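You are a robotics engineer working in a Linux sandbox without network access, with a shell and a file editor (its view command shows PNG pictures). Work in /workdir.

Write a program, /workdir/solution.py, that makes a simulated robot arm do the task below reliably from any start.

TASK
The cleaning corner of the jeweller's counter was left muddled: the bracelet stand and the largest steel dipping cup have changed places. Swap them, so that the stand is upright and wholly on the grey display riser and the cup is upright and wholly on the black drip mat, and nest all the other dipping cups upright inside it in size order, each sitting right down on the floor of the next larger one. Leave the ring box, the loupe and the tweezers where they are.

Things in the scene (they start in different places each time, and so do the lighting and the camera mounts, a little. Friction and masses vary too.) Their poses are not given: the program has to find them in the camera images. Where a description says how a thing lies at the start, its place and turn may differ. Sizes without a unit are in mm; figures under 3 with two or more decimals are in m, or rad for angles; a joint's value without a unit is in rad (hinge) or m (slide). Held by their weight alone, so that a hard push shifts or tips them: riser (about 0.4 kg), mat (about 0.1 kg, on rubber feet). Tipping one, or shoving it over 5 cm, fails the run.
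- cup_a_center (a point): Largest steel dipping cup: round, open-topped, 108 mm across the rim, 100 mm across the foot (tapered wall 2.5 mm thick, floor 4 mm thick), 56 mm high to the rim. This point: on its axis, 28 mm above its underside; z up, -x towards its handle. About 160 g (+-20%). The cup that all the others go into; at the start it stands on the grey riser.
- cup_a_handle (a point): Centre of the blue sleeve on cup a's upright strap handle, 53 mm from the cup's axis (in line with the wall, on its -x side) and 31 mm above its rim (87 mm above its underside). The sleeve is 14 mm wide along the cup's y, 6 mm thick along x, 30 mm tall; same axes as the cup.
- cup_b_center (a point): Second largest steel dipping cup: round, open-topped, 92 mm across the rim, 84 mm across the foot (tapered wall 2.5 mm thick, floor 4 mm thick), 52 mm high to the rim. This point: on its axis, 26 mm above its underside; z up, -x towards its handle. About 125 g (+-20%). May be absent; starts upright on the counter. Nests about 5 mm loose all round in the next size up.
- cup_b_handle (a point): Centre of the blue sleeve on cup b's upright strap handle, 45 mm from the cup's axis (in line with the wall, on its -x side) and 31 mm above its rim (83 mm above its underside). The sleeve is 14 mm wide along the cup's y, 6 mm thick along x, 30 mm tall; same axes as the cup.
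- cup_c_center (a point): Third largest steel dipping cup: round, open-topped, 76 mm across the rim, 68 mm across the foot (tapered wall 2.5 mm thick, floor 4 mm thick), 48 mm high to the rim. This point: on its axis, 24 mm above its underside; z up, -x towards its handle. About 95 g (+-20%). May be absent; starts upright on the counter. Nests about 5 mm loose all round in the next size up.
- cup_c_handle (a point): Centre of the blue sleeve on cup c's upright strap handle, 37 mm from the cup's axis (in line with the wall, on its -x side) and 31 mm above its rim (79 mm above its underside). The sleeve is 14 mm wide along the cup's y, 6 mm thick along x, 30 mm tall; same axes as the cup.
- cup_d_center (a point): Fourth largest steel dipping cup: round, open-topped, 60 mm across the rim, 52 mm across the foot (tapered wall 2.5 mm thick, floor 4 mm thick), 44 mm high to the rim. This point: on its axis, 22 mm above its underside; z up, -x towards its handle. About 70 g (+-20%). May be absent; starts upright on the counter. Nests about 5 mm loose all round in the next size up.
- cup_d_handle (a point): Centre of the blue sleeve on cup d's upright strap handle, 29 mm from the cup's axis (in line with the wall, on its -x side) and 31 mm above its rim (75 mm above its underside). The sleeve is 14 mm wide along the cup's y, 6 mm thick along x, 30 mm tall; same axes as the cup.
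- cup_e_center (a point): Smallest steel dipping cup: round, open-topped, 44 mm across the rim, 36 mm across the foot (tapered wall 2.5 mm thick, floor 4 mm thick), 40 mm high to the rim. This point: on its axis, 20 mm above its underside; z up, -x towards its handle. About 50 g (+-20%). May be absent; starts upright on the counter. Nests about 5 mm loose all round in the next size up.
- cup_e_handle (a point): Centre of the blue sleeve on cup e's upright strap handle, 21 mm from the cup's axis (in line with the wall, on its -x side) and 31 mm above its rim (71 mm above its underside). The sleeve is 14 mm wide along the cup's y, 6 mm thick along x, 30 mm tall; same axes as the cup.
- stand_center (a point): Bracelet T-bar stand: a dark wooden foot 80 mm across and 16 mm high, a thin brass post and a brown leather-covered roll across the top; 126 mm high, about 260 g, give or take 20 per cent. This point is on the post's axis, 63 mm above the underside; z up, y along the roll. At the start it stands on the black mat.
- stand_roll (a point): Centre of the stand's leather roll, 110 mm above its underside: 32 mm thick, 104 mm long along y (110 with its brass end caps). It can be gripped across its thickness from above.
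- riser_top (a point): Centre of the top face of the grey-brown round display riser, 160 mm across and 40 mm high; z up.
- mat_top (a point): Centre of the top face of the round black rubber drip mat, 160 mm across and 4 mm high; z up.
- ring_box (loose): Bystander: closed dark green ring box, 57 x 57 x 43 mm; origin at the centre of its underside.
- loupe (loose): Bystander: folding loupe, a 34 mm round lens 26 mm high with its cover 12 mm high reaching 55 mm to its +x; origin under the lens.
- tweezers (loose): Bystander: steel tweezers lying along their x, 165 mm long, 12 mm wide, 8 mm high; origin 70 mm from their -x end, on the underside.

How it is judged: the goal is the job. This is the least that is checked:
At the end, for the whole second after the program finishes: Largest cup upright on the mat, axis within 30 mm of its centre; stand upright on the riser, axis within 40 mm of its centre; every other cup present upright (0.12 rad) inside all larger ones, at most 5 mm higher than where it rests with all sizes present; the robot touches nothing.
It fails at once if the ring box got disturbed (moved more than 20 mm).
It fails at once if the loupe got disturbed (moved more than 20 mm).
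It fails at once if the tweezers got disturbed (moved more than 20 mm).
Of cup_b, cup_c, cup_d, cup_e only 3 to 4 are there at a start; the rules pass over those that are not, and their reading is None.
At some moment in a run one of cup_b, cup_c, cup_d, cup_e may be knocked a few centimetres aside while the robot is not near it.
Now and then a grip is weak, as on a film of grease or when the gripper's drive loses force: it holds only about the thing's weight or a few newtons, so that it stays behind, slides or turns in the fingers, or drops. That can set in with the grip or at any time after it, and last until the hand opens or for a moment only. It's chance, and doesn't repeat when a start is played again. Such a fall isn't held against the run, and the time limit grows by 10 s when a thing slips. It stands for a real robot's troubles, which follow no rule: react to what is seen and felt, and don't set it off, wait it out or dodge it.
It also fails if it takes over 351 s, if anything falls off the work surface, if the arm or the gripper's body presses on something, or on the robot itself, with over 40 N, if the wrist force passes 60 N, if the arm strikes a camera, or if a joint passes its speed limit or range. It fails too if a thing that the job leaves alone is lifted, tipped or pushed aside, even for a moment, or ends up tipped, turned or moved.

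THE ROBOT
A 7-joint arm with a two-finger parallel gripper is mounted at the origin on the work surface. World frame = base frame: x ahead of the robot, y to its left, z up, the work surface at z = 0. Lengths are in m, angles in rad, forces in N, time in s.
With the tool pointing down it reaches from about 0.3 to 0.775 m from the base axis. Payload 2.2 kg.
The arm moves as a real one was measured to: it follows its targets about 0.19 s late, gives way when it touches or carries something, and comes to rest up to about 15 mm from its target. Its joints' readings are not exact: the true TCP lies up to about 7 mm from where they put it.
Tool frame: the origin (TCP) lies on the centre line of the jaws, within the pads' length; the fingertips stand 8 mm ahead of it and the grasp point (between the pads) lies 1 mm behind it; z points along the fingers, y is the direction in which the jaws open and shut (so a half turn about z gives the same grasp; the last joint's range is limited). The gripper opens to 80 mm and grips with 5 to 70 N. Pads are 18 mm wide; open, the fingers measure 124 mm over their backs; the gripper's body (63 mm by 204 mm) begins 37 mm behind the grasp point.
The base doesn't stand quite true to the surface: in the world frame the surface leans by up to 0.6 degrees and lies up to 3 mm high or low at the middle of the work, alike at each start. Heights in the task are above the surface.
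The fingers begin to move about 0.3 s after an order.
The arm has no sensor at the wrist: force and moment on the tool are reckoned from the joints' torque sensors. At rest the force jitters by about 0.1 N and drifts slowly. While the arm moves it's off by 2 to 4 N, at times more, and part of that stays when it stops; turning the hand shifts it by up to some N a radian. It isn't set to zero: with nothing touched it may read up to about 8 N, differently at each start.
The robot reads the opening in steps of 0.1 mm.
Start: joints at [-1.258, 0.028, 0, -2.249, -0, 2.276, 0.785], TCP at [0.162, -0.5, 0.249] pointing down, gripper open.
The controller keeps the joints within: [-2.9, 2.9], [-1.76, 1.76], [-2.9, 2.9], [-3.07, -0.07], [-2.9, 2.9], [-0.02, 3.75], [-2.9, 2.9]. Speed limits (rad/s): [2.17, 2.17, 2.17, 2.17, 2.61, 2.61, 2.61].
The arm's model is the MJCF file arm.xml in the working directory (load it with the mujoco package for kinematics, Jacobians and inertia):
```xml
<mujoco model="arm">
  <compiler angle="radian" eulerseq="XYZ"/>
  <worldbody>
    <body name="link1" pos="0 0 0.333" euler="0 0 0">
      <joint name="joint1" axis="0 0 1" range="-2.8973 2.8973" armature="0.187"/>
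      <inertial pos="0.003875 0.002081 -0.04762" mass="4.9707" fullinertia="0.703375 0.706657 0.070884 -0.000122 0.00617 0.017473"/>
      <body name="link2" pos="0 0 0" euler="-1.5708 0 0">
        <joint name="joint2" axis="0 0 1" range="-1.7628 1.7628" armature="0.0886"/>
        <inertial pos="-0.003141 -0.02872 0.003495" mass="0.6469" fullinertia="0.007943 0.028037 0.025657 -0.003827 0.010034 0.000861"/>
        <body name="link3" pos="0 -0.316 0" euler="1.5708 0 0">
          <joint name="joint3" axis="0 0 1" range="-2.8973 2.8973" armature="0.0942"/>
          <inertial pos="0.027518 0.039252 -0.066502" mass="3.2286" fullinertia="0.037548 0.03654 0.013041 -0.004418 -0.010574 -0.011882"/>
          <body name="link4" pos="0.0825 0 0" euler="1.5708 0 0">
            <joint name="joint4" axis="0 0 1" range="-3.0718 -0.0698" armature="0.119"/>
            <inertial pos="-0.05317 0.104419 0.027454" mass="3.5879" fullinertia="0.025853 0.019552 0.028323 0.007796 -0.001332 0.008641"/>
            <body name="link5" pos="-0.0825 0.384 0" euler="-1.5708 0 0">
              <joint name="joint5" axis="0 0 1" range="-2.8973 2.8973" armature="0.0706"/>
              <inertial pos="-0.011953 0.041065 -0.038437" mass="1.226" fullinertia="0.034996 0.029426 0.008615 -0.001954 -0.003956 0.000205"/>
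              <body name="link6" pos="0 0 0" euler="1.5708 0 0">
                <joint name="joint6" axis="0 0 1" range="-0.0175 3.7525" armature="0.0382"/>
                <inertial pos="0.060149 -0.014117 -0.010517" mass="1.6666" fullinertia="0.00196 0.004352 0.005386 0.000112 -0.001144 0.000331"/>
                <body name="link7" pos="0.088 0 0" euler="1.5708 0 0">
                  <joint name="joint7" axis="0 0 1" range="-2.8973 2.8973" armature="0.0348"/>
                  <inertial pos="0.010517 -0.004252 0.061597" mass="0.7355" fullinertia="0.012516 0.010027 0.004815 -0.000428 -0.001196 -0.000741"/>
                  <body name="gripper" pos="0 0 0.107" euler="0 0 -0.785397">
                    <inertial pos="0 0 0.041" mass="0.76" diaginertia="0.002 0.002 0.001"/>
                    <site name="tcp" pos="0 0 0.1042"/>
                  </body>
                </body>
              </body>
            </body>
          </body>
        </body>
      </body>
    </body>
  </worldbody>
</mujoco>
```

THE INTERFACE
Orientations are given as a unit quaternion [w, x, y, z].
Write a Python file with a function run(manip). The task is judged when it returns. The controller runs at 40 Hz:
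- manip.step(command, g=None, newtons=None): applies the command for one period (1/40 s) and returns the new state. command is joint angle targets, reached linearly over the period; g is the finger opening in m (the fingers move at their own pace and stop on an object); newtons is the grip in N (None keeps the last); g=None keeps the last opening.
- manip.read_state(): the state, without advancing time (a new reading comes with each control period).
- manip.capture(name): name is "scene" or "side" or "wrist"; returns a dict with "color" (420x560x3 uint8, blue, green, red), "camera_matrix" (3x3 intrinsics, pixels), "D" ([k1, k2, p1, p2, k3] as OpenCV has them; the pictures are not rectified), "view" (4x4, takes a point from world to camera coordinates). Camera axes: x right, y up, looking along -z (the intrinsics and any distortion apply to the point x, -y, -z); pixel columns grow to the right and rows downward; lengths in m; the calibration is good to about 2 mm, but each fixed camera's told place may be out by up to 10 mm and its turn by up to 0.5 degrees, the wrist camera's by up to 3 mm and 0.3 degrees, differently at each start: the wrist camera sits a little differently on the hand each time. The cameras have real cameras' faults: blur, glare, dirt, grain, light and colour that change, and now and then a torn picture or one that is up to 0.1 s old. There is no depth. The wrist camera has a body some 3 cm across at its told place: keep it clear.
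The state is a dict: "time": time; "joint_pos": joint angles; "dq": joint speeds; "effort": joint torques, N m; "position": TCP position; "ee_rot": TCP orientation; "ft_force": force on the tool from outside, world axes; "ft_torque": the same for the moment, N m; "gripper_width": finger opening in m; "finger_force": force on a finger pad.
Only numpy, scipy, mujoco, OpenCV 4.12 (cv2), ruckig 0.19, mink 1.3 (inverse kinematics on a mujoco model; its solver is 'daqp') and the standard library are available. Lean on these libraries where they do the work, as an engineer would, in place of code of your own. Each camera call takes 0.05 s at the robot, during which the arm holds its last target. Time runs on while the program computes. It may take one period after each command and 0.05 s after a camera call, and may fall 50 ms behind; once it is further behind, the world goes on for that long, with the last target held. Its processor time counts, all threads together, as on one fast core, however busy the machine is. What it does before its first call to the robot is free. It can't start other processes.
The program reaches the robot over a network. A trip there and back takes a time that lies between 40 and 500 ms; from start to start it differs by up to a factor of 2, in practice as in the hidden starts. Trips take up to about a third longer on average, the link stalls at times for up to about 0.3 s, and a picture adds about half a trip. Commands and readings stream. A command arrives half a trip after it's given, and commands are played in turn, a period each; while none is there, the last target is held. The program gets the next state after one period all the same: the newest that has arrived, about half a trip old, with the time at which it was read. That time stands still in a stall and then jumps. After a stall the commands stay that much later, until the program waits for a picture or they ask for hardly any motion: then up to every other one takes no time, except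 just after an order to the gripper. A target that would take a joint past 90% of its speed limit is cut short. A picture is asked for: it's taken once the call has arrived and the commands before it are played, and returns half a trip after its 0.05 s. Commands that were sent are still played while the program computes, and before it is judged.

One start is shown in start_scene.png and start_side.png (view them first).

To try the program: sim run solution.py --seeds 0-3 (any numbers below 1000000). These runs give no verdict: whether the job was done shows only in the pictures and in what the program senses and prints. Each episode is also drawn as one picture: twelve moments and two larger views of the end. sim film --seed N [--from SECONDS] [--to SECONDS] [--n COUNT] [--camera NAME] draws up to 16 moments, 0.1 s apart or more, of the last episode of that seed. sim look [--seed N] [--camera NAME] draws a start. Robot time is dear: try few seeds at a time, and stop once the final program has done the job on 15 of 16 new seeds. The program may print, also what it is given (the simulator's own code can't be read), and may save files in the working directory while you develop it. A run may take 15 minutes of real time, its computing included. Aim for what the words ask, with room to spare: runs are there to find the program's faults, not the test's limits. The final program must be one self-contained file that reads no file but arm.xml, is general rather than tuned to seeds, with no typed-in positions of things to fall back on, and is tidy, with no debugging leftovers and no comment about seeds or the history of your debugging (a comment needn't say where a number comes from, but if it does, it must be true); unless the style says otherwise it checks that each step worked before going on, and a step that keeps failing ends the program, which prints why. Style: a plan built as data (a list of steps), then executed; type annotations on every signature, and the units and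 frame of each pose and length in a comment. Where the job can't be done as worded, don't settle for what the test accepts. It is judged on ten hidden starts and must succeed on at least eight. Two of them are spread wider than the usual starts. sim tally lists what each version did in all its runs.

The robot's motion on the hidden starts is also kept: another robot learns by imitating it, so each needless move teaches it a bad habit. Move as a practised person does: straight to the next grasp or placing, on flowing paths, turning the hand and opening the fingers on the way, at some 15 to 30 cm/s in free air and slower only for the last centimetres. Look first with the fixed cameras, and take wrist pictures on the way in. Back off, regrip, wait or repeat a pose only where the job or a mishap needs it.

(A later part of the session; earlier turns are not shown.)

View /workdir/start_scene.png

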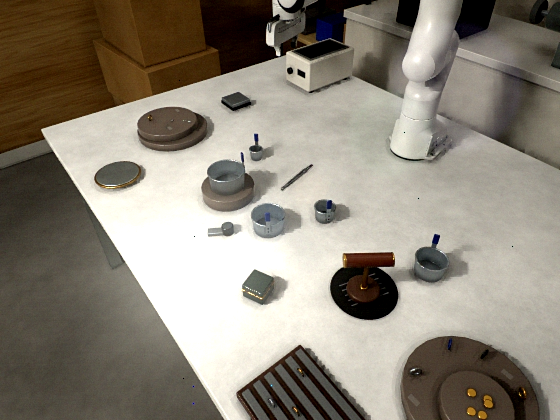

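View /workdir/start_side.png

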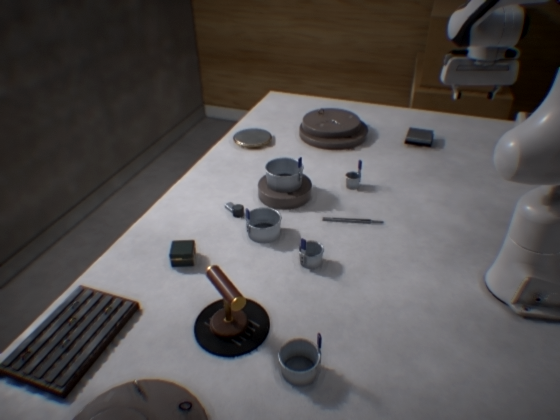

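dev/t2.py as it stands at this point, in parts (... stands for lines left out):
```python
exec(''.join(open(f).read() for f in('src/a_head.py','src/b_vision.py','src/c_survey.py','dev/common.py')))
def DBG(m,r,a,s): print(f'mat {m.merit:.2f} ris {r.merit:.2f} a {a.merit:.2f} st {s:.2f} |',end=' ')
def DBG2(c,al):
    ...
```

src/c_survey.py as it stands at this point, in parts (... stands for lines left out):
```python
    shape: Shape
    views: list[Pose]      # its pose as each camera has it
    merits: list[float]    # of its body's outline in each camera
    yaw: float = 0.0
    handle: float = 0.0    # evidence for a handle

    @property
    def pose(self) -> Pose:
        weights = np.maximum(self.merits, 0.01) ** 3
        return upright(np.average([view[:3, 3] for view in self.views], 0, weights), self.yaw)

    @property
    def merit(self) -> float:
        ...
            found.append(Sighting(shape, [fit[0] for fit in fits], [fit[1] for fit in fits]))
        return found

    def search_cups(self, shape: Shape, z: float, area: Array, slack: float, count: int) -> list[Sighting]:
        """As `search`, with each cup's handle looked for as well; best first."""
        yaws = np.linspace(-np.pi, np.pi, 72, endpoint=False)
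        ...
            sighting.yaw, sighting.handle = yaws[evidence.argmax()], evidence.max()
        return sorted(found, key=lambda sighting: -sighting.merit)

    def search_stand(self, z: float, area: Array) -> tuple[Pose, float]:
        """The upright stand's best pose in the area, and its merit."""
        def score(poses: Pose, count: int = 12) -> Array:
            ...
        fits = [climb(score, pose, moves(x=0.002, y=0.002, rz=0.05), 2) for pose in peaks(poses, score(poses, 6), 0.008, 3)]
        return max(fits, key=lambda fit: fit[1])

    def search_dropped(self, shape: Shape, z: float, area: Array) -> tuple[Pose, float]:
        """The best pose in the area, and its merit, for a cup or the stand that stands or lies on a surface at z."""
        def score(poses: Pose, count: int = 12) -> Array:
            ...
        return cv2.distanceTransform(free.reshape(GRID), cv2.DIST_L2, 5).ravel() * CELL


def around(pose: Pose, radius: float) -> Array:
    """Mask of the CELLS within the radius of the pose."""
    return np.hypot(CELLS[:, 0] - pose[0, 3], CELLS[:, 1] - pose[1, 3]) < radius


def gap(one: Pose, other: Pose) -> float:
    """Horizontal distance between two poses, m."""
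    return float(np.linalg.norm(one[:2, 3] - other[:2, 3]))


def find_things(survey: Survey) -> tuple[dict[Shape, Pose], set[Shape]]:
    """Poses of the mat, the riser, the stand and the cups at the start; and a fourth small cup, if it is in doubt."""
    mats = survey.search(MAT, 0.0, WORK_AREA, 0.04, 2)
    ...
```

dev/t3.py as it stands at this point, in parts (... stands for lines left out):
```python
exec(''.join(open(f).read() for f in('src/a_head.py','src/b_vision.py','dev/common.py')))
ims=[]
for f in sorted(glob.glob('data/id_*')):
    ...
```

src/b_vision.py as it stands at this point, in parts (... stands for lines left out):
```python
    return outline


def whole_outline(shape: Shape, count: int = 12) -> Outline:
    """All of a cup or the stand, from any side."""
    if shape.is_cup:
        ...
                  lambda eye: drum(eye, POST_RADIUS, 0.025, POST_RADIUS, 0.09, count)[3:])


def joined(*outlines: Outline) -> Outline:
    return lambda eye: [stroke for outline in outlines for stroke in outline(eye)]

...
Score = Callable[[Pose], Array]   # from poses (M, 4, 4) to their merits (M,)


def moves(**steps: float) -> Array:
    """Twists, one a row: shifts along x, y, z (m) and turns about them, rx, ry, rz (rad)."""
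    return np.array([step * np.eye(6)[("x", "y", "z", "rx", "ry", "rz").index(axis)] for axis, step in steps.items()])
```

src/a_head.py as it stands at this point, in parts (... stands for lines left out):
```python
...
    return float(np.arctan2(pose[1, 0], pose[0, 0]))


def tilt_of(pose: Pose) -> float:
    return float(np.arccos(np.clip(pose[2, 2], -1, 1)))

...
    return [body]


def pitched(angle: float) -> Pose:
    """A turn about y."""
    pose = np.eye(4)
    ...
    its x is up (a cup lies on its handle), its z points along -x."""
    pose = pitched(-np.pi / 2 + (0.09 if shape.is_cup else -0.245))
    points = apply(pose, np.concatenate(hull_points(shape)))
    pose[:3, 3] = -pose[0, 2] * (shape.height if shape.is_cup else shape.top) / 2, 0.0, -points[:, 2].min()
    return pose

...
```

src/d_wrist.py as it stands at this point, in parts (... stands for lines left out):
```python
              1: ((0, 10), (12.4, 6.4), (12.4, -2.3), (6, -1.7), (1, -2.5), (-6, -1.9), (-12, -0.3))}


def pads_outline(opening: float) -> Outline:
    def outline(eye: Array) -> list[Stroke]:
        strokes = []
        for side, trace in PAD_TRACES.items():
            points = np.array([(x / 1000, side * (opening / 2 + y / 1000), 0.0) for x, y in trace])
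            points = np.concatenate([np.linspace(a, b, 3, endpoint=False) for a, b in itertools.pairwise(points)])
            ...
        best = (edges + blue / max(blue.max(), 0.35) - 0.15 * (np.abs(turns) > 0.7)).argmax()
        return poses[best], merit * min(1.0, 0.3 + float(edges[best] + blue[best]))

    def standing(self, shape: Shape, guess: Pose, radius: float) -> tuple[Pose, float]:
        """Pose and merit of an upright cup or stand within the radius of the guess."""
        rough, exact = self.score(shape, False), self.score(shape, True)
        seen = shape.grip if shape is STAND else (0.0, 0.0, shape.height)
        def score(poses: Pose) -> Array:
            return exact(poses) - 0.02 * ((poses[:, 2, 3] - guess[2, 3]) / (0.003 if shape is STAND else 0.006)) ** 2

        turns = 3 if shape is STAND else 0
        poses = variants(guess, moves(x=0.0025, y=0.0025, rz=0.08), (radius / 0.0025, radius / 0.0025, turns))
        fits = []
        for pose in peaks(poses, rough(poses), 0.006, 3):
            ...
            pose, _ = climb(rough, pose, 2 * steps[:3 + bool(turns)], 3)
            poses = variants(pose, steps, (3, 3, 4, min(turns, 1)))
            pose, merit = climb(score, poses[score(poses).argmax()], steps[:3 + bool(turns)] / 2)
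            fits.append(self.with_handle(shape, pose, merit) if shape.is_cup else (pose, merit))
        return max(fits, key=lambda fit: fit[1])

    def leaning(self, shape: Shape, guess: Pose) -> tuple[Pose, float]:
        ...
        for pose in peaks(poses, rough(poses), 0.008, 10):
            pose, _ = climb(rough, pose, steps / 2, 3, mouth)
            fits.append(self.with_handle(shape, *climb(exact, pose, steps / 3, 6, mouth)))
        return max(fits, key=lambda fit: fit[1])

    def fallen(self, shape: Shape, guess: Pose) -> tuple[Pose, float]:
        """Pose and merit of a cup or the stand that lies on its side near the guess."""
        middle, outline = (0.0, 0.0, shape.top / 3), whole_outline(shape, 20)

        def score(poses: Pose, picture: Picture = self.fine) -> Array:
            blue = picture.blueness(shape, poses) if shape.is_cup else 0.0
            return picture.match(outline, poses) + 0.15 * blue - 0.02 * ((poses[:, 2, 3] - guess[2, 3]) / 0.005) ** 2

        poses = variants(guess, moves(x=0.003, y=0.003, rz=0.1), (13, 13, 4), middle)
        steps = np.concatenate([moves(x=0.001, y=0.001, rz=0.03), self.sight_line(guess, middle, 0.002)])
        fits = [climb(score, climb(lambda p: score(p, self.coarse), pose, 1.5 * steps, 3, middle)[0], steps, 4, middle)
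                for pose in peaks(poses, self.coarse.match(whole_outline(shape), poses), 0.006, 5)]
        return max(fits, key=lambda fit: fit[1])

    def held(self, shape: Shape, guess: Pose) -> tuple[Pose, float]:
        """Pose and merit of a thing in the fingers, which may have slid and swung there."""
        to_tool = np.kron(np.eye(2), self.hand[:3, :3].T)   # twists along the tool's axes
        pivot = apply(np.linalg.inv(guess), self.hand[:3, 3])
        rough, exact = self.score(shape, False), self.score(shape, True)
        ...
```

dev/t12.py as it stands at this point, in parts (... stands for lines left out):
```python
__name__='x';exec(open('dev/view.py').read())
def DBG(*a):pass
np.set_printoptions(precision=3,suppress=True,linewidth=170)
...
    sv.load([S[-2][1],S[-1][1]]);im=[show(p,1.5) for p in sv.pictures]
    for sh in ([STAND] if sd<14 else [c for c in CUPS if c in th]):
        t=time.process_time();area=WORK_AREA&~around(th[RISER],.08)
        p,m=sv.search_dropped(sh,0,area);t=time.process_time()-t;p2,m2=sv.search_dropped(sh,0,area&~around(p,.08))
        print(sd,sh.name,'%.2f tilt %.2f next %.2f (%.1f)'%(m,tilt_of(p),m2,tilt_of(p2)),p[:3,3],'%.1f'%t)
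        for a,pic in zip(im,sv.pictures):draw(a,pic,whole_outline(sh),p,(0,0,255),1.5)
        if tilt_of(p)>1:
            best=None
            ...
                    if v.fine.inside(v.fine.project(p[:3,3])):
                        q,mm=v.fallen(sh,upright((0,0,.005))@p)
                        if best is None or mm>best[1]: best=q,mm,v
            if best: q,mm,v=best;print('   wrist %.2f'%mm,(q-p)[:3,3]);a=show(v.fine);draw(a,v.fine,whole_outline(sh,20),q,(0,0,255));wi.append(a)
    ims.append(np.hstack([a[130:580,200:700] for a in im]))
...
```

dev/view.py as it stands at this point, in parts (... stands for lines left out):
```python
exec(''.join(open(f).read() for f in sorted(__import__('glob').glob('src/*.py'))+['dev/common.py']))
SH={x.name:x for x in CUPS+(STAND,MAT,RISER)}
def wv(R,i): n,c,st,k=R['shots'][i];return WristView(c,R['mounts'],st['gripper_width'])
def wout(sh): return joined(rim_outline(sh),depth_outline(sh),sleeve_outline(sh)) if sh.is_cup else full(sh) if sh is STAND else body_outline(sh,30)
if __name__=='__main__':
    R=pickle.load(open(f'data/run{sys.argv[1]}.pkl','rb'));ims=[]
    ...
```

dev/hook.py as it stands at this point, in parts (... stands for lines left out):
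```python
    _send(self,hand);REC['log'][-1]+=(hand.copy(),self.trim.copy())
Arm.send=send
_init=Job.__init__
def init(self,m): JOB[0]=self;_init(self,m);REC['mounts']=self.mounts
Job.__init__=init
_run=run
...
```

```bash
cd /workdir; python3 - <<'E'
exec(open('dev/sub.py').read())
# ---- survey
sub('src/c_survey.py','''    yaw: float = 0.0
    handle: float = 0.0    # evidence for a handle
''','''    handle: float = 0.0    # evidence for a handle
''','''        weights = np.maximum(self.merits, 0.01) ** 3
        return upright(np.average([view[:3, 3] for view in self.views], 0, weights), self.yaw)
''','''        return np.average(self.views, 0, np.maximum(self.merits, 0.01) ** 3)   # the views share their rotation
''')
between('src/c_survey.py','    def search_cups','    def search_stand','''    def find_handle(self, sighting: Sighting, turns: Array) -> Array:
        """The one of the turns about the cup's axis (rad) that puts its handle where one is seen."""
        evidence = np.zeros(len(turns))
        for picture, view in zip(self.pictures, sighting.views):
            poses = view @ upright((0, 0, 0), turns)
            blue = picture.blueness(sighting.shape, poses)
            evidence += 0.25 * picture.match(sleeve_outline(sighting.shape), poses) + 0.22 * (blue - np.percentile(blue, 30))
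        sighting.handle = evidence.max()
        return turns[evidence.argmax()]

    def search_cups(self, shape: Shape, z: float, area: Array, slack: float, count: int) -> list[Sighting]:
        """As `search`, with each cup's handle looked for as well; best first."""
        found = self.search(shape, z, area, slack, count)
        for sighting in found:
            yaw = self.find_handle(sighting, np.linspace(-np.pi, np.pi, 72, endpoint=False))
            sighting.views = [view @ upright((0, 0, 0), yaw) for view in sighting.views]
        return sorted(found, key=lambda sighting: -sighting.merit)

''')
between('src/c_survey.py','    def search_dropped','def around','''    def search_fallen(self, shape: Shape, z: float, area: Array) -> list[tuple[Pose, float]]:
        """Poses and merits for a cup or the stand that lies on its side in the area, on a surface at z."""
        def score(poses: Pose, count: int = 12) -> Array:
            return sum(0.5 * picture.match(fallen_outline(shape, count), poses) for picture in self.pictures)

        cells = np.flatnonzero(area)
        cells = cells[self.cluttered(cells, z + 0.8 * shape.foot, 1).all(0)]
        if not len(cells):
            return []
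        yaws = np.arange(0, 2 * np.pi, np.pi / 10)
        poses = upright(CELLS[cells, None] + (0, 0, z), yaws).reshape(-1, 4, 4) @ lying(shape)
        found = []
        for pose in peaks(poses, score(poses, 6), 0.012, 12):
            pose, merit = climb(score, pose, moves(x=0.002, y=0.002, rz=0.07), 2, middle_of(shape))
            if shape is STAND:
                found.append((pose, 2 * merit))
                continue
            fits = [climb(lambda p: picture.match(body_outline(shape), p), pose, moves(x=0.002, y=0.002), 2)
                    for picture in self.pictures]
            sighting = Sighting(shape, [fit[0] for fit in fits], [fit[1] for fit in fits])
            self.find_handle(sighting, np.linspace(-1.2, 1.2, 25))
            found.append((sighting.pose, sighting.merit))
        return found

    def search_dropped(self, shape: Shape, z: float, area: Array) -> list[tuple[Pose, float]]:
        """Poses and merits for a cup or the stand in the area, upright or not."""
        if shape is STAND:
            pose, merit = self.search_stand(z, area)
            standing = [(pose, 2 * merit)]
        else:
            standing = [(cup.pose, cup.merit) for cup in self.search_cups(shape, z, area, 0.02, 4)]
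        return standing + self.search_fallen(shape, z, area)

    def clutter_on_counter(self) -> Array:
        """For each camera and each of CELLS, whether the counter is not seen to be bare there."""
        cluttered = np.ones((len(self.pictures), len(CELLS)), bool)
        cells = np.flatnonzero(CELLS[:, 0] > 0)
        cluttered[:, cells] = self.cluttered(cells, 0.0, 0)
        return cluttered


def distances(mask: Array) -> Array:
    """For each of CELLS, how far it is from the nearest one in the mask, m."""
    return cv2.distanceTransform((~mask).astype(np.uint8).reshape(GRID), cv2.DIST_L2, 5).ravel() * CELL


''')
between('src/b_vision.py','def whole_outline','def joined','''def fallen_outline(shape: Shape, count: int = 12) -> Outline:
    """A cup's body or the whole stand, from any side."""
    if shape.is_cup:
        return body_outline(shape, count)
    return joined(body_outline(shape, count), roll_outline(count),
                  lambda eye: drum(eye, POST_RADIUS, 0.025, POST_RADIUS, 0.09, count)[3:])


''')
sub('src/a_head.py',"    pose[:3, 3] = -pose[0, 2] * (shape.height if shape.is_cup else shape.top) / 2, 0.0, -points[:, 2].min()","    pose[:3, 3] = -pose[0, 2] * middle_of(shape)[2], 0.0, -points[:, 2].min()",
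"def pitched(",'''def middle_of(shape: Shape) -> tuple[float, float, float]:
    """The middle of the stand or of a round body, m, own frame."""
    return 0.0, 0.0, (shape.top if shape is STAND else shape.height) / 2


def pitched(''',"def tilt_of",'''def gap(one: Pose, other: Pose) -> float:
    """Horizontal distance between two poses, m."""
    return float(np.linalg.norm(one[:2, 3] - other[:2, 3]))


def tilt_of''')
between('src/c_survey.py','def gap(','def find_things','')
between('src/d_wrist.py','    def fallen(','    def held(','''    def fallen(self, shape: Shape, guess: Pose) -> tuple[Pose, float]:
        """Pose (x up) and merit of a cup or the stand that lies on its side near the guess."""
        middle, outline = middle_of(shape), fallen_outline(shape, 20)

        def score(poses: Pose, picture: Picture = self.fine) -> Array:
            return picture.match(outline, poses) - 0.02 * ((poses[:, 2, 3] - guess[2, 3]) / 0.004) ** 2

        poses = variants(guess, moves(x=0.003, y=0.003, rz=0.1), (13, 13, 5), middle)
        steps = np.concatenate([moves(x=0.001, y=0.001, rz=0.03), self.sight_line(guess, middle, 0.002)])
        fits = []
        for pose in peaks(poses, self.coarse.match(fallen_outline(shape), poses), 0.006, 5):
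            pose, _ = climb(lambda p: score(p, self.coarse), pose, 1.5 * steps, 3, middle)
            pose, merit = climb(score, pose, steps, 4, middle)
            fits.append((pose, self.with_handle(shape, pose, merit)[1] if shape.is_cup else merit))
        return max(fits, key=lambda fit: fit[1])

''')
# ---- arm
sub('src/e_arm.py','''    turn = max(np.linalg.norm(across[3:]), abs(wrist_angle(goal) - wrist_angle(start)))
''','''    turn = max(abs(across[3]), abs(wrist_angle(goal) - wrist_angle(start))) + 2 * np.linalg.norm(across[4:])
''','''        before = self.solver.q
        self.reach_task.set_target(mink.SE3.from_matrix(hand_pose(hand)))
        for _ in range(2):
            step = mink.solve_ik(self.solver, [self.reach_task, self.posture_task], 1.0, "daqp", 1e-5, limits=self.limits)
            self.solver.integrate_inplace(step, 1.0)
        joints, data = self.solver.q, self.solver.data
''','''        before = self.solver.q
        joints, data = self.solve(self.solver, hand), self.solver.data
''','''    def send(''','''    def solve(self, solver: mink.Configuration, hand: Array) -> Array:
        """Moves the solver's joints to a hand close by, and returns their angles."""
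        self.reach_task.set_target(mink.SE3.from_matrix(hand_pose(hand)))
        for _ in range(2):
            step = mink.solve_ik(solver, [self.reach_task, self.posture_task], 1.0, "daqp", 1e-5, limits=self.limits)
            solver.integrate_inplace(step, 1.0)
        return solver.q

    def can_reach(self, *hands: Array) -> bool:
        """Whether the joints can take the tool smoothly through the hands in turn."""
        solver = mink.Configuration(self.model, self.solver.q)
        low, high = self.model.jnt_range.T
        for start, goal in itertools.pairwise((self.hand, *hands)):
            count = 2 + int(np.abs((goal - start) / np.repeat((0.02, 0.08), 3)).max())
            for hand in np.linspace(start, goal, count + 1)[1:]:
                before, joints = solver.q, self.solve(solver, hand)
                if np.abs(joints - before).max() > 0.25 or abs(joints[4]) > 1.8:
                    return False
            missed = np.linalg.norm(self.reach_task.compute_error(solver))
            if missed > 0.003 or np.minimum(solver.q - low, high - solver.q).min() < 0.05:
                return False
        return True

    def send(''',
'''def hand_pose(hand: Array) -> Pose:
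    pose = np.eye(4)
    pose[:3, :3], pose[:3, 3] = Rotation.from_euler("ZYX", hand[3:]).as_matrix(), hand[:3]
''','''def hand_pose(hand: Array) -> Pose:
    """The tool's pose for a hand (6,), or poses for hands (N, 6)."""
    pose = upright(hand[..., :3])
    pose[..., :3, :3] = Rotation.from_euler("ZYX", hand[..., 3:]).as_matrix()
''','''    """The hand for a tool pose, with its yaw in the last joint's range."""
    hand = np.concatenate([pose[:3, 3], Rotation.from_matrix((pose @ FLIP)[:3, :3]).as_euler("ZYX")])
    hand[3] += wrist''','''    """The hand for a tool pose, or hands for N poses, with the yaw in the last joint's range."""
    hand = np.concatenate([pose[..., :3, 3], Rotation.from_matrix((pose @ FLIP)[..., :3, :3]).as_euler("ZYX")], -1)
    hand[..., 3] += wrist''',
"\n\nTRIM_LIMIT = np.repeat((0.008, 0.03), 3)   # m, rad\n","","\nGuard =","TRIM_LIMIT = np.repeat((0.008, 0.03), 3)   # m, rad\n\nGuard =")
E
cat > src/f_job.py <<'E'


# ---------------------------------------------------------------- the counter

MARGIN = 0.012       # m, the least height above things on the way
LOW_THINGS = 0.043   # m, the height of the tallest thing that is left alone
# The hand and wrist as upright discs: centre (m, tool frame), radius and depth below the centre (m).
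HAND_DISCS = np.array([(x, y, -0.05, 0.02, 0.012) for x in (-0.018, 0.018) for y in np.linspace(-0.088, 0.088, 5)]
                      + [(0.0, 0.0, -0.13, 0.055, 0.055), (0.0, 0.0, -0.22, 0.11, 0.10)])


@dataclass
class Load:
    """A thing in the fingers."""
    shape: Shape
    in_hand: Pose             # in the tool frame
    width: float              # m, the fingers' opening on it
    origin: Pose              # where it stood
    goal: Pose | None = None  # where it is going
    was_weak: bool = False    # whether the grip has given way at any time


def footprint(shape: Shape, pose: Pose) -> tuple[Array, float, float]:
    """An upright cylinder round a thing: centre (x, y), radius and top, m, world."""
    points, centre = apply(pose, np.concatenate(hull_points(shape))), apply(pose, middle_of(shape))[:2]
    return centre, float(np.linalg.norm(points[:, :2] - centre, axis=1).max()), float(points[:, 2].max())


class Counter:
    """What is known about the things on the counter, and the room between them."""

    def __init__(self, survey: Survey, camera: Array) -> None:
        """`camera` is the wrist camera's place, m, tool frame."""
        self.poses, self.doubtful = find_things(survey)   # the poses leave out what is in the fingers
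        self.nested: list[Shape] = []   # the cups that are in place, largest first
        self.level = 0.0                # the counter's height by the arm's readings, m
        self.discs = np.vstack([HAND_DISCS, (*camera, 0.025, 0.018)])
        cluttered = survey.clutter_on_counter()
        known = np.any([around(pose, shape.rim + 0.035) for shape, pose in self.poses.items()], 0)
        self.clearance = distances(cluttered.any(0))            # m, from anything that may be there
        self.to_others = distances(cluttered.all(0) & ~known)   # m, from the things that are left alone

    def floor(self, hands: Array, opening: float | None, load: Load | None = None, low: bool = False) -> Array:
        """The lowest TCP height at which each hand clears everything: with its fingers at that opening (if
        given) and with its load. Unless `low`, the things that are left alone are taken to be anywhere."""
        discs, tools = self.discs, hand_pose(hands)
        if opening is not None:
            discs = np.vstack([discs] + [(0.0, side * (opening / 2 + 0.008), 0.0, 0.014, 0.01) for side in (-1, 1)])
        centres = discs[:, :3] @ tools[:, :3, :3].transpose(0, 2, 1) + tools[:, None, :3, 3]
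        radii, bottoms = discs[:, 3], centres[..., 2] - discs[:, 4]
        if load:
            poses = tools @ load.in_hand
            points = np.concatenate(hull_points(load.shape)) @ poses[:, :3, :3].transpose(0, 2, 1) + poses[:, None, :3, 3]
            centre = poses[:, :3, :3] @ middle_of(load.shape) + poses[:, :3, 3]
            radii = np.append(radii, np.linalg.norm((points - centre[:, None])[..., :2], axis=-1).max())
            centres, bottoms = np.hstack([centres, centre[:, None]]), np.column_stack([bottoms, points[..., 2].min(1)])
        tops = np.full(bottoms.shape, self.level + LOW_THINGS)
        if low:
            rows, columns = np.clip(np.round((centres[..., :2] - CELLS[0, :2]) / CELL), 0, GRID[0] - 1).astype(int).T
            tops -= np.clip(2 * (self.to_others.reshape(GRID)[rows, columns].T - radii - 0.01), 0, LOW_THINGS)
        obstacles = [(*footprint(shape, pose), shape in CUPS[1:] and shape not in self.nested and not low)
                     for shape, pose in self.poses.items()]
        for centre, radius, top, may_be_knocked in obstacles + [(np.zeros(2), 0.11, 0.35, False)] * low:   # the base
            beyond = np.linalg.norm(centres[..., :2] - centre, axis=-1) - radii - radius - 0.012
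            tops = np.maximum(tops, top - (0.7 * np.maximum(0, beyond - 0.04) if may_be_knocked else 2 * np.maximum(0, beyond)))
        return hands[:, 2] + (tops - bottoms).max(1) + (0.0 if low else MARGIN)

    def rooms(self, shape: Shape, places: Array) -> Array:
        """The gaps (things, N), m, between each other thing and this one, were it to stand at the places (N, 2)."""
        others = [footprint(other, pose) for other, pose in self.poses.items() if other is not shape]
        return np.array([np.linalg.norm(places - centre, axis=1) - radius - shape.rim for centre, radius, _ in others])

    def free_spots(self, shape: Shape, via: Sequence[Pose], elbow_room: float, count: int = 1) -> list[Pose]:
        """Clear places for a thing, by the least detour between the poses. They keep `elbow_room` (m) from
        the other things where they can."""
        places = CELLS[(self.clearance > shape.rim + 0.025) & (CELL_RADII > 0.35) & (CELL_RADII < 0.7) & (CELLS[:, 0] > 0.15)]
        rooms = self.rooms(shape, places[:, :2])
        cost = sum(np.linalg.norm(places[:, :2] - pose[:2, 3], axis=1) for pose in via)
        cost += 15 * np.maximum(0, elbow_room - rooms).sum(0)
        merits = np.where(rooms.min(0) > 0.025, 1 / (1 + cost), -1)
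        if merits.max(initial=-1) < 0:
            raise StepFailed("there is no free spot on the counter")
        return peaks(upright(places + (0, 0, self.level)), merits, 0.05, count)

    def finger_room(self, hands: Array) -> Array:
        """How far the opened fingers stay from the nested cups' handles at each hand, m."""
        room = np.full(len(hands), 1.0)
        cos, sin = np.cos(hands[:, 3:4]), np.sin(hands[:, 3:4])
        for cup in self.nested:
            dx, dy = np.moveaxis(apply(self.poses[cup], CORNERS * SLEEVE + cup.grip)[:, :2] - hands[:, None, :2], -1, 0)
            outside = np.maximum(np.abs(cos * dx + sin * dy) - 0.0105, np.abs(sin * dx - cos * dy) - 0.028)
            room = np.minimum(room, outside.min(1))
        return room

    def seat(self, onto: Shape) -> Pose:
        """Where a thing's underside belongs on a support, or in the nest: there, a little away from the last handle."""
        if onto.is_cup:
            return self.poses[self.nested[-1]] @ upright((0.0007, 0, CUP_FLOOR))
        return self.poses[onto] @ upright((0, 0, onto.height))

    def measure_support(self, view: WristView, support: Shape) -> None:
        """Refines the pose of the mat or the riser, and with it the height of all that stands about."""
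        pose, merit = view.support(support, self.poses[support])
        DBG('support',view,support,pose,merit,self.poses[support])
        if merit > SEEN:
            level = (self.level + pose[2, 3]) / 2 if self.level else pose[2, 3]
            for shape in self.poses.keys() - {MAT, *self.nested}:
                self.poses[shape] = upright((0, 0, level - self.level)) @ self.poses[shape]
            self.poses[support], self.level = pose, level

    def measure_nest(self, view: WristView) -> None:
        """Refines the nested cups' poses."""
        cups = {cup: self.poses[cup] for cup in self.nested}
        fits = view.nest(cups)
        if fits[CUPS[0]][1] < SEEN:   # something may have shoved the whole nest
            pose, merit = view.standing(CUPS[0], cups[CUPS[0]], 0.04, handle=False)
            if merit > SEEN:
                shift = upright((pose - cups[CUPS[0]])[:3, 3] * (1, 1, 0))
                fits = view.nest({cup: shift @ cups[cup] for cup in cups})
        for cup, (pose, merit) in fits.items():
            DBG('nest',view,cup,pose,merit,self.poses[cup])
        self.poses |= {cup: pose for cup, (pose, merit) in fits.items() if merit > 0.15}


# ---------------------------------------------------------------- the plan

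@dataclass(frozen=True)
class Step:
    """Put a thing on the mat or the riser, into the nest in a cup, or (onto is None) on a free spot of the counter."""
    thing: Shape
    onto: Shape | None
    inspect: bool = False   # look at the result, since no later step will

    @property
    def nests(self) -> bool:
        return self.onto is not None and self.onto.is_cup

    def __str__(self) -> str:
        return f"{self.thing.name} to {self.onto.name if self.onto else 'counter'}"


def make_plan(things: Iterable[Shape]) -> list[Step]:
    """The stand waits on the counter until last, where it is not in the hand's way."""
    largest, *others = [cup for cup in CUPS if cup in things]
    return [Step(STAND, None),
            Step(largest, MAT),
            *[Step(cup, largest, inspect=cup is others[-1]) for cup in others],
            Step(STAND, RISER, inspect=True)]


# ---------------------------------------------------------------- the job

WEIGHTS = dict(zip(CUPS + (STAND,), (1.6, 1.2, 0.9, 0.7, 0.5, 2.6)))   # N
HOVER = 0.08        # m back from a grasp, from where the wrist camera looks at it
ELBOW_ROOM = 0.13   # m round the parked stand
FALLEN = 1.0        # rad of tilt, beyond which a thing lies on its side
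ATTEMPTS = 6


def grasps(shape: Shape, pose: Pose) -> Array:
    """The two hands, half a turn apart, that grip a thing across its sleeve or roll."""
    spot = np.subtract(shape.grip, (0, 0, 0.002 * shape.is_cup))
    hands = hand_of(pose @ upright(spot, (np.pi / 2, -np.pi / 2)) @ FLIP)
    hands[:, 5] = np.clip(hands[:, 5], -0.2, 0.2)   # the jaws square a leaning cup's sleeve
    return hands


def side_grasp(shape: Shape, slant: float, along: float, flipped: bool = False) -> Pose:
    """The tool's pose, in a fallen thing's frame, for gripping its body or post `along` its axis (m),
    the hand slanting away from that axis (rad). The camera is towards its foot unless `flipped`."""
    return upright((0, 0, along)) @ pitched(slant) @ upright((0, 0, 0), np.pi * flipped) @ FLIP


def raised(hand: Array, rise: float) -> Array:
    return hand + (0, 0, rise, 0, 0, 0)


def backed_off(hand: Array, distance: float) -> Array:
    """The hand drawn back along its fingers."""
    return hand - np.append(hand_pose(hand)[:3, 2] * distance, np.zeros(3))


class Job:
    """Carries out the plan's steps and mends what goes wrong in them."""

    def __init__(self, manip: Any) -> None:
        self.arm, self.survey = Arm(manip), Survey()
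        self.home = self.arm.hand
        self.mounts = calibrate_wrist(self.arm.capture("wrist"), self.arm.measured(), self.arm.state["gripper_width"])
        self.counter = self.first_look()
        self.load: Load | None = None
        self.lost = False       # the step's thing has to be searched for
        self.put_back = False   # the step's thing stands between the open fingers

    # ---- seeing

    def take_survey(self) -> None:
        self.survey.load([self.arm.capture(camera) for camera in FIXED_CAMERAS])

    def first_look(self) -> Counter:
        for tries_left in reversed(range(ATTEMPTS)):
            self.take_survey()
            try:
                return Counter(self.survey, self.mounts[0][:3, 3])
            except StepFailed:
                if not tries_left:
                    raise

    def look(self) -> WristView:
        """A wrist picture, taken as the arm catches up with its last target."""
        self.arm.hold(0.15)
        view = WristView(self.arm.capture("wrist"), self.mounts, self.arm.state["gripper_width"])
        self.arm.rebase()
        for cup in self.counter.nested:
            view.hide(apply(self.counter.poses[cup], hull_points(cup)[1]))
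        return view

    def measure(self, shape: Shape, may_lean: bool) -> bool:
        """Goes above a thing and measures its pose with the wrist camera; says whether it is there."""
        poses = self.counter.poses
        hand = self.easiest(grasps(shape, upright(poses[shape][:3, 3], yaw_of(poses[shape]))), 0.3)
        self.travel(raised(hand, HOVER), shape.thickness + 0.03)
        for _ in range(2):
            view = self.look()
            for support in (MAT, RISER):
                if gap(poses[shape], poses[support]) < 0.05 and not may_lean and not self.counter.nested:
                    self.counter.measure_support(view, support)
            guess = upright(poses[shape][:3, 3], yaw_of(poses[shape]))
            pose, merit = view.standing(shape, guess, 0.025)
            if merit < SEEN + 0.05:
                pose, merit = max((pose, merit), view.standing(shape, guess, 0.11 if shape.is_cup else 0.04), key=merit_of)
            if may_lean and shape.is_cup:
                leaning, leaning_merit = view.leaning(shape, pose if merit > 0.15 else guess)
                DBG('lean',view,shape,leaning,leaning_merit,guess);DBG('versus',merit)
                pose, merit = max((pose, merit), (leaning, leaning_merit - 0.04), key=merit_of)
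            DBG('pick',view,shape,pose,merit,guess)
            if merit > SEEN:
                if shape is CUPS[0] and not may_lean and gap(pose, poses[RISER]) < 0.04:   # its rim tells the height best
                    poses[RISER][2, 3] = pose[2, 3] - RISER.height
                poses[shape] = pose
                self.counter.doubtful.discard(shape)
                return True
        return False

    def is_in_place(self, step: Step) -> bool:
        """Whether the thing, as last measured, stands where the step wants it."""
        pose = self.counter.poses[step.thing]
        if step.onto is None:
            return self.counter.rooms(step.thing, pose[None, :2, 3]).min() > 0.7 * ELBOW_ROOM
        seat = self.counter.seat(step.onto)
        DBG('done?',(pose-seat)[:3,3],tilt_of(pose))
        leeway = self.counter.nested[-1].rim - step.thing.rim + 0.002 if step.nests else 0.02
        return gap(pose, seat) < leeway and abs(pose[2, 3] - seat[2, 3]) < 0.01 and tilt_of(pose) < 0.08

    def find_again(self, shape: Shape) -> None:
        """Searches for a lost thing with the fixed cameras, with the arm out of their way if need be."""
        poses = self.counter.poses
        area = WORK_AREA & around(poses[shape], 0.3)
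        for other in poses.keys() - {shape, MAT}:
            area &= ~around(poses[other], other.foot + 0.5 * shape.foot)
        for hand in (self.arm.hand, self.home):
            self.travel(hand, shape.thickness + 0.03)
            self.arm.hold(0.15)
            self.take_survey()
            fits = self.survey.search_dropped(shape, 0.0, area)
            if gap(poses[shape], poses[RISER]) < 0.2:
                fits += self.survey.search_dropped(shape, RISER.height, around(poses[RISER], RISER.foot))
            pose, merit = max(fits, key=merit_of, default=(None, 0.0))
            DBG('again',merit,pose[:3,3] if pose is not None else None,tilt_of(pose) if pose is not None else 0)
            if merit > (0.42 if hand is self.home else 0.55):
                poses[shape], self.lost = upright((0, 0, self.counter.level)) @ pose, False
                return
        self.lost = False   # the next try looks where it fell, from close by
        raise StepFailed(f"the fixed cameras do not see the {shape.name}")

    # ---- feeling

    def grip_is_weak(self) -> bool:
        return self.arm.state["finger_force"] < 0.4 * self.arm.grip

    def let_go(self, pose: Pose) -> None:
        """Notes that the load has left the hand and is thought to be at the pose."""
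        self.counter.poses[self.load.shape], self.load, self.arm.payload = pose, None, 0.0

    def check_load(self) -> None:
        """Objects when the load has left the fingers."""
        load = self.load
        if load is None:
            return
        load.was_weak |= self.grip_is_weak()
        if self.arm.state["gripper_width"] < 0.55 * load.width:
            pose = self.arm.measured() @ load.in_hand
            below = [place for place in (load.origin, load.goal) if place is not None and gap(pose, place) < 0.02]
            self.lost = not below or tilt_of(below[0]) > FALLEN
            self.let_go(upright(below[0][:3, 3] if below else (*pose[:2, 3], self.counter.level), yaw_of(pose)))
            raise StepFailed(f"the {load.shape.name} slipped out of the fingers")

    def check_grip(self) -> None:
        """Objects when the load is gone or about to go, unless it has all but arrived."""
        self.check_load()
        if self.grip_is_weak() and gap(hand_pose(self.arm.hand) @ self.load.in_hand, self.load.goal) > 0.04:
            raise WeakGrip(f"the grip on the {self.load.shape.name} went weak")

    def contact_guard(self) -> Guard:
        """A guard for a descent: it objects when the load is lost or the hand is pushed up."""
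        lifts: list[float] = []

        def guard() -> None:
            self.check_load()
            lifts.append(self.arm.state["ft_force"][2])
            if len(lifts) > 12 and min(lifts[-3:]) - np.median(lifts[:-6]) > 10.0:
                raise StepFailed("the hand met something on its way down")
        return guard

    # ---- moving

    def floor(self, hands: Array) -> Array:
        return self.counter.floor(hands, 0.045, self.load)

    def travel(self, goal: Array, opening: float | None = None, guard: Guard | None = None) -> None:
        """Goes to the goal, or as near above it as is safe, setting the fingers once they are clear."""
        goal = raised(goal, max(0.0, self.floor(goal[None])[0] + ROUNDING - goal[2]))
        path = plan_path(self.arm.hand, goal, self.floor)
        clear = int(np.argmax(path[:, 2] >= self.floor(path)))
        self.arm.follow(path, guard, None if opening is None else (clear, opening))

    def descent(self, goal: Array, speed: float) -> Array:
        """A careful path down to the goal from the hand that hovers over it."""
        return plan_path(self.arm.hand, goal, lambda hands: np.minimum(self.floor(hands), self.arm.hand[2] - ROUNDING), speed)

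    def straight(self, goal: Array) -> Array:
        """A careful, straight path to the goal."""
        progress = ramp(np.linalg.norm((goal - self.arm.hand) * TURN_SCALE), 0.12, 0.5, 0.15)
        return self.arm.hand + progress[:, None] * (goal - self.arm.hand)

    def easiest(self, hands: Array, spare: float) -> Array:
        """The hand that takes the least turn, of those that leave the last joint `spare` rad."""
        wrist = wrist_angle(hands)
        return hands[(np.abs(wrist - wrist_angle(self.arm.hand)) + 100 * np.maximum(0, np.abs(wrist) + spare - WRIST_RANGE)).argmin()]

    def grip(self, shape: Shape, path: Array, width: float, leeway: float) -> None:
        """Follows the path and closes the fingers on a part of that width (m). They are told to early,
        so that they start as the hand arrives."""
        self.arm.follow(path, self.contact_guard(), (max(0, len(path) - 5), 0.0), trimming=True)
        self.arm.hold(2.5, lambda: self.arm.state["gripper_width"] < (width + leeway if self.arm.state["finger_force"] > 1.5 else 0.001))
        if abs(self.arm.state["gripper_width"] - width) > leeway:
            raise StepFailed(f"the fingers did not close on the {shape.name}")
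        origin = self.counter.poses.pop(shape)
        self.load = Load(shape, np.linalg.inv(self.arm.measured()) @ origin, self.arm.state["gripper_width"], origin)
        self.arm.payload = WEIGHTS[shape]

    def pick(self, shape: Shape) -> None:
        """Grips a thing, whose pose is known exactly, by its sleeve or roll."""
        hand = self.easiest(grasps(shape, self.counter.poses[shape]), 0.0)
        hand[2] += np.clip(self.counter.floor(hand[None], None)[0] - hand[2], 0.0, 0.009)
        self.grip(shape, self.descent(hand, 0.15), shape.thickness, 0.003)
        spot = apply(FLIP @ self.load.in_hand, shape.grip) * (1, 0, 1)   # the jaws centre and square it
        turn = -np.sign(self.load.in_hand[1, 0]) * np.pi / 2
        self.load.in_hand = FLIP @ upright(spot, turn) @ upright(np.negative(shape.grip))

    def placing_hand(self, seat: Pose, room: float = 0.0) -> Array:
        """The hand that stands the load on the seat with the least turn, keeping the fingers `room` (m)
        from the nested cups' handles."""
        yaws = yaw_of(hand_pose(self.arm.hand) @ self.load.in_hand) + np.arange(-60, 60) * np.pi / 60
        hands = hand_of(upright(seat[:3, 3], yaws) @ np.linalg.inv(self.load.in_hand))
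        wrist = wrist_angle(hands)
        cost = np.abs(wrist - wrist_angle(self.arm.hand)) + 100 * np.maximum(0, np.abs(wrist) - WRIST_RANGE + 0.1)
        return hands[(cost + 500 * np.maximum(0, room - self.counter.finger_room(hands))).argmin()]

    def set_down(self, hand: Array, speed: float, play: float) -> None:
        """Lowers the load until it rests, which it should at the hand, and opens the fingers by `play` (m)."""
        load = self.load
        self.arm.follow(self.descent(raised(hand, -0.001), speed), self.contact_guard(), trimming=True)
        self.arm.hold(1.0, lambda: self.arm.state["position"][2] < hand[2] + 0.005)
        self.check_load()
        if self.arm.state["position"][2] > hand[2] + 0.01:
            raise StepFailed(f"the {load.shape.name} does not go right down")
        self.arm.opening = min(load.width + play, 0.08)
        self.arm.hold(0.2)
        pose, meant = self.arm.measured() @ load.in_hand, hand_pose(hand) @ load.in_hand
        DBG('set',pose[:3,3]-meant[:3,3],tilt_of(pose))
        shift = upright((pose - meant)[:3, 3] * (1, 1, 0.5))
        self.let_go(shift @ meant)
        if not self.arm.hold(2.0, lambda: self.arm.state["gripper_width"] > load.width + 0.003):
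            raise StepFailed("the fingers do not open")

    def place(self, step: Step) -> None:
        """Carries the load to its seat, measures both on the way in, and sets it down."""
        load, counter = self.load, self.counter
        load.goal = (counter.seat(step.onto) if step.onto else
                     counter.free_spots(load.shape, [load.origin, counter.poses[RISER]], ELBOW_ROOM)[0])
        self.travel(raised(self.placing_hand(load.goal, 0.012 * step.nests), 0.05), guard=self.check_grip)
        view = self.look()
        self.check_load()
        pose, merit = view.held(load.shape, view.hand @ load.in_hand)
        DBG('held',view,load.shape,pose,merit,view.hand @ load.in_hand)
        if merit > SEEN:
            load.in_hand = np.linalg.inv(view.hand) @ pose
        if tilt_of(FLIP @ load.in_hand) > 0.25:
            raise WeakGrip(f"the {load.shape.name} has turned in the fingers")
        if step.nests:
            view.hide_thing(load.shape, view.hand @ load.in_hand)
            counter.measure_nest(view)
            load.goal = counter.seat(step.onto)
        self.set_down(self.placing_hand(load.goal, 0.008 * step.nests), 0.09 if step.nests else 0.12,
                      0.016 if load.shape.is_cup else 0.03)

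    # ---- mending

    def put_aside(self) -> None:
        """Stands the load on the nearest clear place, which may be where it came from."""
        load = self.load
        here = hand_pose(self.arm.hand) @ load.in_hand
        load.goal = min(load.origin, *self.counter.free_spots(load.shape, [here], 0.0), key=lambda place: gap(here, place))
        hand = self.placing_hand(load.goal)
        if gap(here, load.goal) > 0.04:
            self.travel(hand, guard=self.check_load)
        self.set_down(hand, 0.2, 0.016)
        self.put_back = np.linalg.norm((here - load.origin)[:3, 3]) < 0.025

    def has_room(self, hands: Array, opening: float) -> Array:
        """How far, m, each low hand stays clear of everything, there and drawn back a little."""
        both = (hands, np.array([backed_off(hand, 0.05) for hand in hands]))
        return np.min([some[:, 2] - self.counter.floor(some, opening, low=True) for some in both], 0)

    def roomy_hand(self, rest: Pose, next_grasp: Pose, opening: float) -> Array:
        """A hand that puts the load on a free spot in the pose `rest` (relative to the spot), where there is
        room for this hand and for the tool at `next_grasp` (the load's frame)."""
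        load = self.load
        spots = self.counter.free_spots(load.shape, [load.origin], ELBOW_ROOM if load.shape is STAND else 0.08, 20)
        poses = (np.array(spots)[:, None] @ upright((0, 0, 0), np.arange(24) * np.pi / 12) @ rest).reshape(-1, 4, 4)
        hands, next_hands = hand_of(poses @ np.linalg.inv(load.in_hand)), hand_of(poses @ next_grasp)
        room = np.minimum(self.has_room(hands, opening), self.has_room(next_hands, opening))
        cost = np.arange(len(hands)) // 24 + 3 * np.abs(hands[:, 3] - self.arm.hand[3]) + 1e4 * np.maximum(0, 0.003 - room)
        for index in np.argsort(cost)[:80]:
            if self.arm.can_reach(raised(hands[index], 0.1), hands[index], next_hands[index]):
                return hands[index]
        raise StepFailed(f"there is no room to turn the {load.shape.name}")

    def stand_up(self, shape: Shape) -> None:
        """Grips a fallen thing with a slanting hand and turns it upright. Where it lies too awkwardly
        for that, it is only laid in the open."""
        poses = self.counter.poses
        if shape in CUPS[:2]:
            raise StepFailed(f"the {shape.name} lies on its side, and is too wide for the fingers")
        slant, along, lean = (0.91, 0.035, -0.14) if shape is STAND else (0.66, shape.height - 0.017, 0.0)   # rad, m, rad
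        width = 2 * (POST_RADIUS if shape is STAND else shape.rim - 0.001)
        opening = min(width + 0.03, 0.08)
        turning = side_grasp(shape, slant, along)
        carrying = [side_grasp(shape, tilt_of(poses[shape]) - less, 0.068 if shape is STAND else along, flipped)
                    for less in (0.0, 0.3) for flipped in (False, True)]
        pose = poses.pop(shape)
        hands = hand_of(pose @ np.array([turning] + carrying))
        room, poses[shape] = self.has_room(hands, opening), pose
        cost = 1e4 * np.maximum(0, -room) + np.abs(hands[:, 3] - self.arm.hand[3]) + 20 * np.sign(np.arange(len(hands)))
        choice = next((i for i in np.argsort(cost) if self.arm.can_reach(backed_off(hands[i], 0.11), hands[i])), None)
        DBG('stand_up',choice,room)
        if choice is None:
            raise StepFailed(f"the fallen {shape.name} is out of reach")
        self.travel(backed_off(hands[choice], 0.11), opening)
        self.lost = True   # until this has worked
        view = self.look()
        pose, merit = view.fallen(shape, pose)
        DBG('fallen',view,shape,pose,merit,poses[shape])
        if merit < 0.18:
            raise StepFailed(f"the fallen {shape.name} is not where it was seen")
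        poses[shape] = pose
        hand = hand_of(pose @ ([turning] + carrying)[choice])
        hand[3] = self.arm.hand[3] + wrap(hand[3] - self.arm.hand[3])
        self.grip(shape, self.straight(hand), width, 0.006)
        if choice == 0:
            hand = self.roomy_hand(upright((0, 0, -shape.foot * lean)) @ pitched(lean), upright((0, 0, shape.grip[2])) @ FLIP, opening)
        else:
            hand = self.roomy_hand(lying(shape), turning, opening)
        self.travel(hand, guard=self.check_load)
        self.set_down(hand, 0.1, 0.03)
        self.arm.follow(self.straight(backed_off(self.arm.hand, 0.06)))
        if choice == 0:
            poses[shape] = upright((*poses[shape][:2, 3], self.counter.level), yaw_of(poses[shape]))
        self.lost = False

    # ---- steps

    def fetch(self, step: Step, mishap: bool) -> bool:
        """Gets the step's thing into the fingers; False if the step turns out to need no more doing."""
        shape = step.thing
        if not self.put_back:
            if self.lost:
                self.find_again(shape)
            for _ in range(2):
                if tilt_of(self.counter.poses[shape]) > FALLEN:
                    self.stand_up(shape)
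            if not self.measure(shape, may_lean=mishap):
                if shape in self.counter.doubtful:
                    del self.counter.poses[shape]
                    return False
                self.lost = True
                raise StepFailed(f"the {shape.name} is not where it was thought to be")
            if mishap and self.is_in_place(step):
                return False
        self.put_back = False
        self.pick(shape)
        return True

    def attempt(self, step: Step, mishap: bool) -> None:
        """One try at a step, from wherever a mishap has left things."""
        if self.load is None and not self.fetch(step, mishap):
            return
        load = self.load
        try:
            self.place(step)
        except WeakGrip:
            self.put_aside()
            raise
        if step.onto and (step.inspect or load.was_weak):
            if not (self.measure(step.thing, may_lean=load.was_weak) and self.is_in_place(step)):
                raise StepFailed(f"the {step.thing.name} is not standing where it was put")

    def carry_out(self, step: Step) -> None:
        for attempt in range(ATTEMPTS):
            try:
                self.attempt(step, mishap=attempt > 0)
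            except StepFailed as failure:
                print(f"{step}: {failure}.")
                DBG('fail')
                if self.load is None and self.arm.opening == 0.0:
                    self.arm.opening = self.arm.state["gripper_width"] + 0.02
                    self.arm.hold(0.35)
                continue
            if step.thing.is_cup and step.thing in self.counter.poses:
                self.counter.nested.append(step.thing)
            return
        raise StepFailed(f"'{step}' failed {ATTEMPTS} times")


def run(manip: Any) -> None:
    try:
        job = Job(manip)
        for step in make_plan(job.counter.poses):
            job.carry_out(step)
        print("Done.")
    except StepFailed as failure:
        print(f"Stopped: {failure}.")
E
python3 - <<'E'
exec(open('dev/sub.py').read())
between('src/e_arm.py','    def follow(','    def hold(','''    def follow(self, path: Array, guard: Guard | None = None, fingers: tuple[int, float] | None = None,
               trimming: bool = False) -> None:
        """Plays a path. `fingers` is an index into it and the opening (m) to order there. If the guard
        objects, brakes and passes that on."""
        for index, hand in enumerate(path):
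            if fingers and index == fingers[0]:
                self.opening = fingers[1]
            last_time = self.state["time"]
            self.send(hand)
            if trimming and index >= 12 and self.state["time"] > last_time:
                self.learn_trim()
            try:
                if guard:
                    guard()
            except StepFailed:
                for place in index + np.cumsum(np.linspace(0.8, 0.1, 6)):
                    self.send(np.array([np.interp(place, np.arange(len(path)), column) for column in path.T]))
                raise

''')
sub('src/e_arm.py','''        last_time = self.state["time"]
        self.state = self.manip''','''        self.state = self.manip''','''        if self.trimming and self.state["time"] > last_time:
            self.learn_trim()
''','',"        self.trimming = False\n","","        scale = np.array([1, 1, 1, 0.1, 0.1, 0.1])\n","","hand_of(now)) * scale","hand_of(now)) * TURN_SCALE",
"ROUNDING =","TURN_SCALE = np.array([1, 1, 1, 0.1, 0.1, 0.1])   # weighs a hand's turns against its shifts, m/rad\nROUNDING =")
sub('src/d_wrist.py',"guess: Pose, radius: float) -> tuple[Pose, float]:\n        \"\"\"Pose and merit of an upright cup or stand within the radius of the guess.","guess: Pose, radius: float, handle: bool = True) -> tuple[Pose, float]:\n        \"\"\"Pose and merit of an upright cup or stand within the radius (m) of the guess.",
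"if shape.is_cup else (pose, merit))","if shape.is_cup and handle else (pose, merit))","key=lambda fit: fit[1])","key=merit_of)",
"        turns = 3 if shape is STAND else 0\n","        turns = 0 if shape.is_cup else 3 if radius < 0.03 else 19\n",
"def pads_outline","def pads_outline","\n\n\ndef pads_outline","\nSEEN = 0.25   # the least merit of a fit that is believed\n\n\ndef pads_outline")
sub('src/c_survey.py',"key=lambda fit: fit[1])","key=merit_of)")
sub('src/b_vision.py',"def moves(","def merit_of(fit: tuple[Pose, float]) -> float:\n    return fit[1]\n\n\ndef moves(")
sub('dev/view.py',"def wout(sh): return","def wout(sh): return")
sub('dev/hook.py',"def init(self,m): JOB[0]=self;_init(self,m);REC['mounts']=self.mounts","def init(self,m): JOB[0]=self;_init(self,m);REC['mounts']=self.mounts")
sub('dev/t12.py',"p,m=sv.search_dropped(sh,0,area);t=time.process_time()-t;p2,m2=sv.search_dropped(sh,0,area&~around(p,.08))","F=sv.search_dropped(sh,0,area);p,m=max(F,key=merit_of);t=time.process_time()-t;p2,m2=max([f for f in F if gap(f[0],p)>.08],key=merit_of)","whole_outline","fallen_outline")
E
export OMP_NUM_THREADS=1 OPENBLAS_NUM_THREADS=1; python3 dev/t12.py
```

```text
11 stand 0.84 tilt 1.82 next 0.38 (0.0) [ 0.345 -0.125  0.044] 12.1
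   wrist 0.41 [-0.003 -0.003 -0.   ]
12 stand 0.71 tilt 1.82 next 0.35 (0.0) [0.249 0.293 0.044] 13.7
   wrist 0.39 [0.005 0.003 0.004]
13 stand 1.13 tilt 0.00 next 0.29 (1.8) [0.447 0.136 0.   ] 10.1
14 cup a 0.76 tilt 0.00 next 0.64 (0.0) [0.546 0.366 0.   ] 2.1
14 cup b 0.85 tilt 0.00 next 0.46 (0.0) [ 0.268 -0.164  0.   ] 2.4
14 cup c 0.87 tilt 0.00 next 0.56 (1.5) [ 0.408 -0.318  0.   ] 2.2
14 cup d 0.76 tilt 1.48 next 0.43 (1.5) [0.266 0.16  0.028] 2.3
   wrist 0.44 [ 0.002 -0.006  0.001]
14 cup e 0.56 tilt 1.48 next 0.43 (1.5) [ 0.589 -0.273  0.02 ] 2.8
   wrist 0.29 [-0.003 -0.025  0.007]
15 cup a 0.90 tilt 0.00 next 0.27 (0.0) [0.285 0.214 0.   ] 3.5
15 cup b 0.32 tilt 0.00 next 0.31 (0.0) [ 0.531 -0.311  0.   ] 2.5
15 cup c 0.50 tilt 0.00 next 0.40 (0.0) [ 0.258 -0.285  0.   ] 3.0
15 cup d 0.61 tilt 0.00 next 0.33 (1.5) [0.63  0.074 0.   ] 2.7
16 cup a 0.79 tilt 0.00 next 0.34 (1.5) [0.292 0.184 0.   ] 2.8
16 cup b 0.50 tilt 0.00 next 0.47 (0.0) [ 0.387 -0.027  0.   ] 2.5
16 cup c 0.65 tilt 0.00 next 0.32 (1.5) [ 0.395 -0.025  0.   ] 2.7
16 cup d 0.29 tilt 0.00 next 0.28 (1.5) [ 0.392 -0.04   0.   ] 2.3
16 cup e 0.79 tilt 1.48 next 0.39 (1.5) [0.522 0.038 0.02 ] 2.5
   wrist 0.33 [-0.    -0.01   0.005]
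17 cup a 0.77 tilt 0.00 next 0.30 (0.0) [0.448 0.007 0.   ] 1.9
17 cup b 0.80 tilt 0.00 next 0.37 (0.0) [0.686 0.094 0.   ] 2.1
17 cup d 0.92 tilt 0.00 next 0.38 (0.0) [0.397 0.352 0.   ] 2.1
17 cup e 0.66 tilt 1.48 next 0.36 (0.0) [ 0.228 -0.206  0.02 ] 2.2
   wrist 0.32 [-0.    -0.003  0.005]
```

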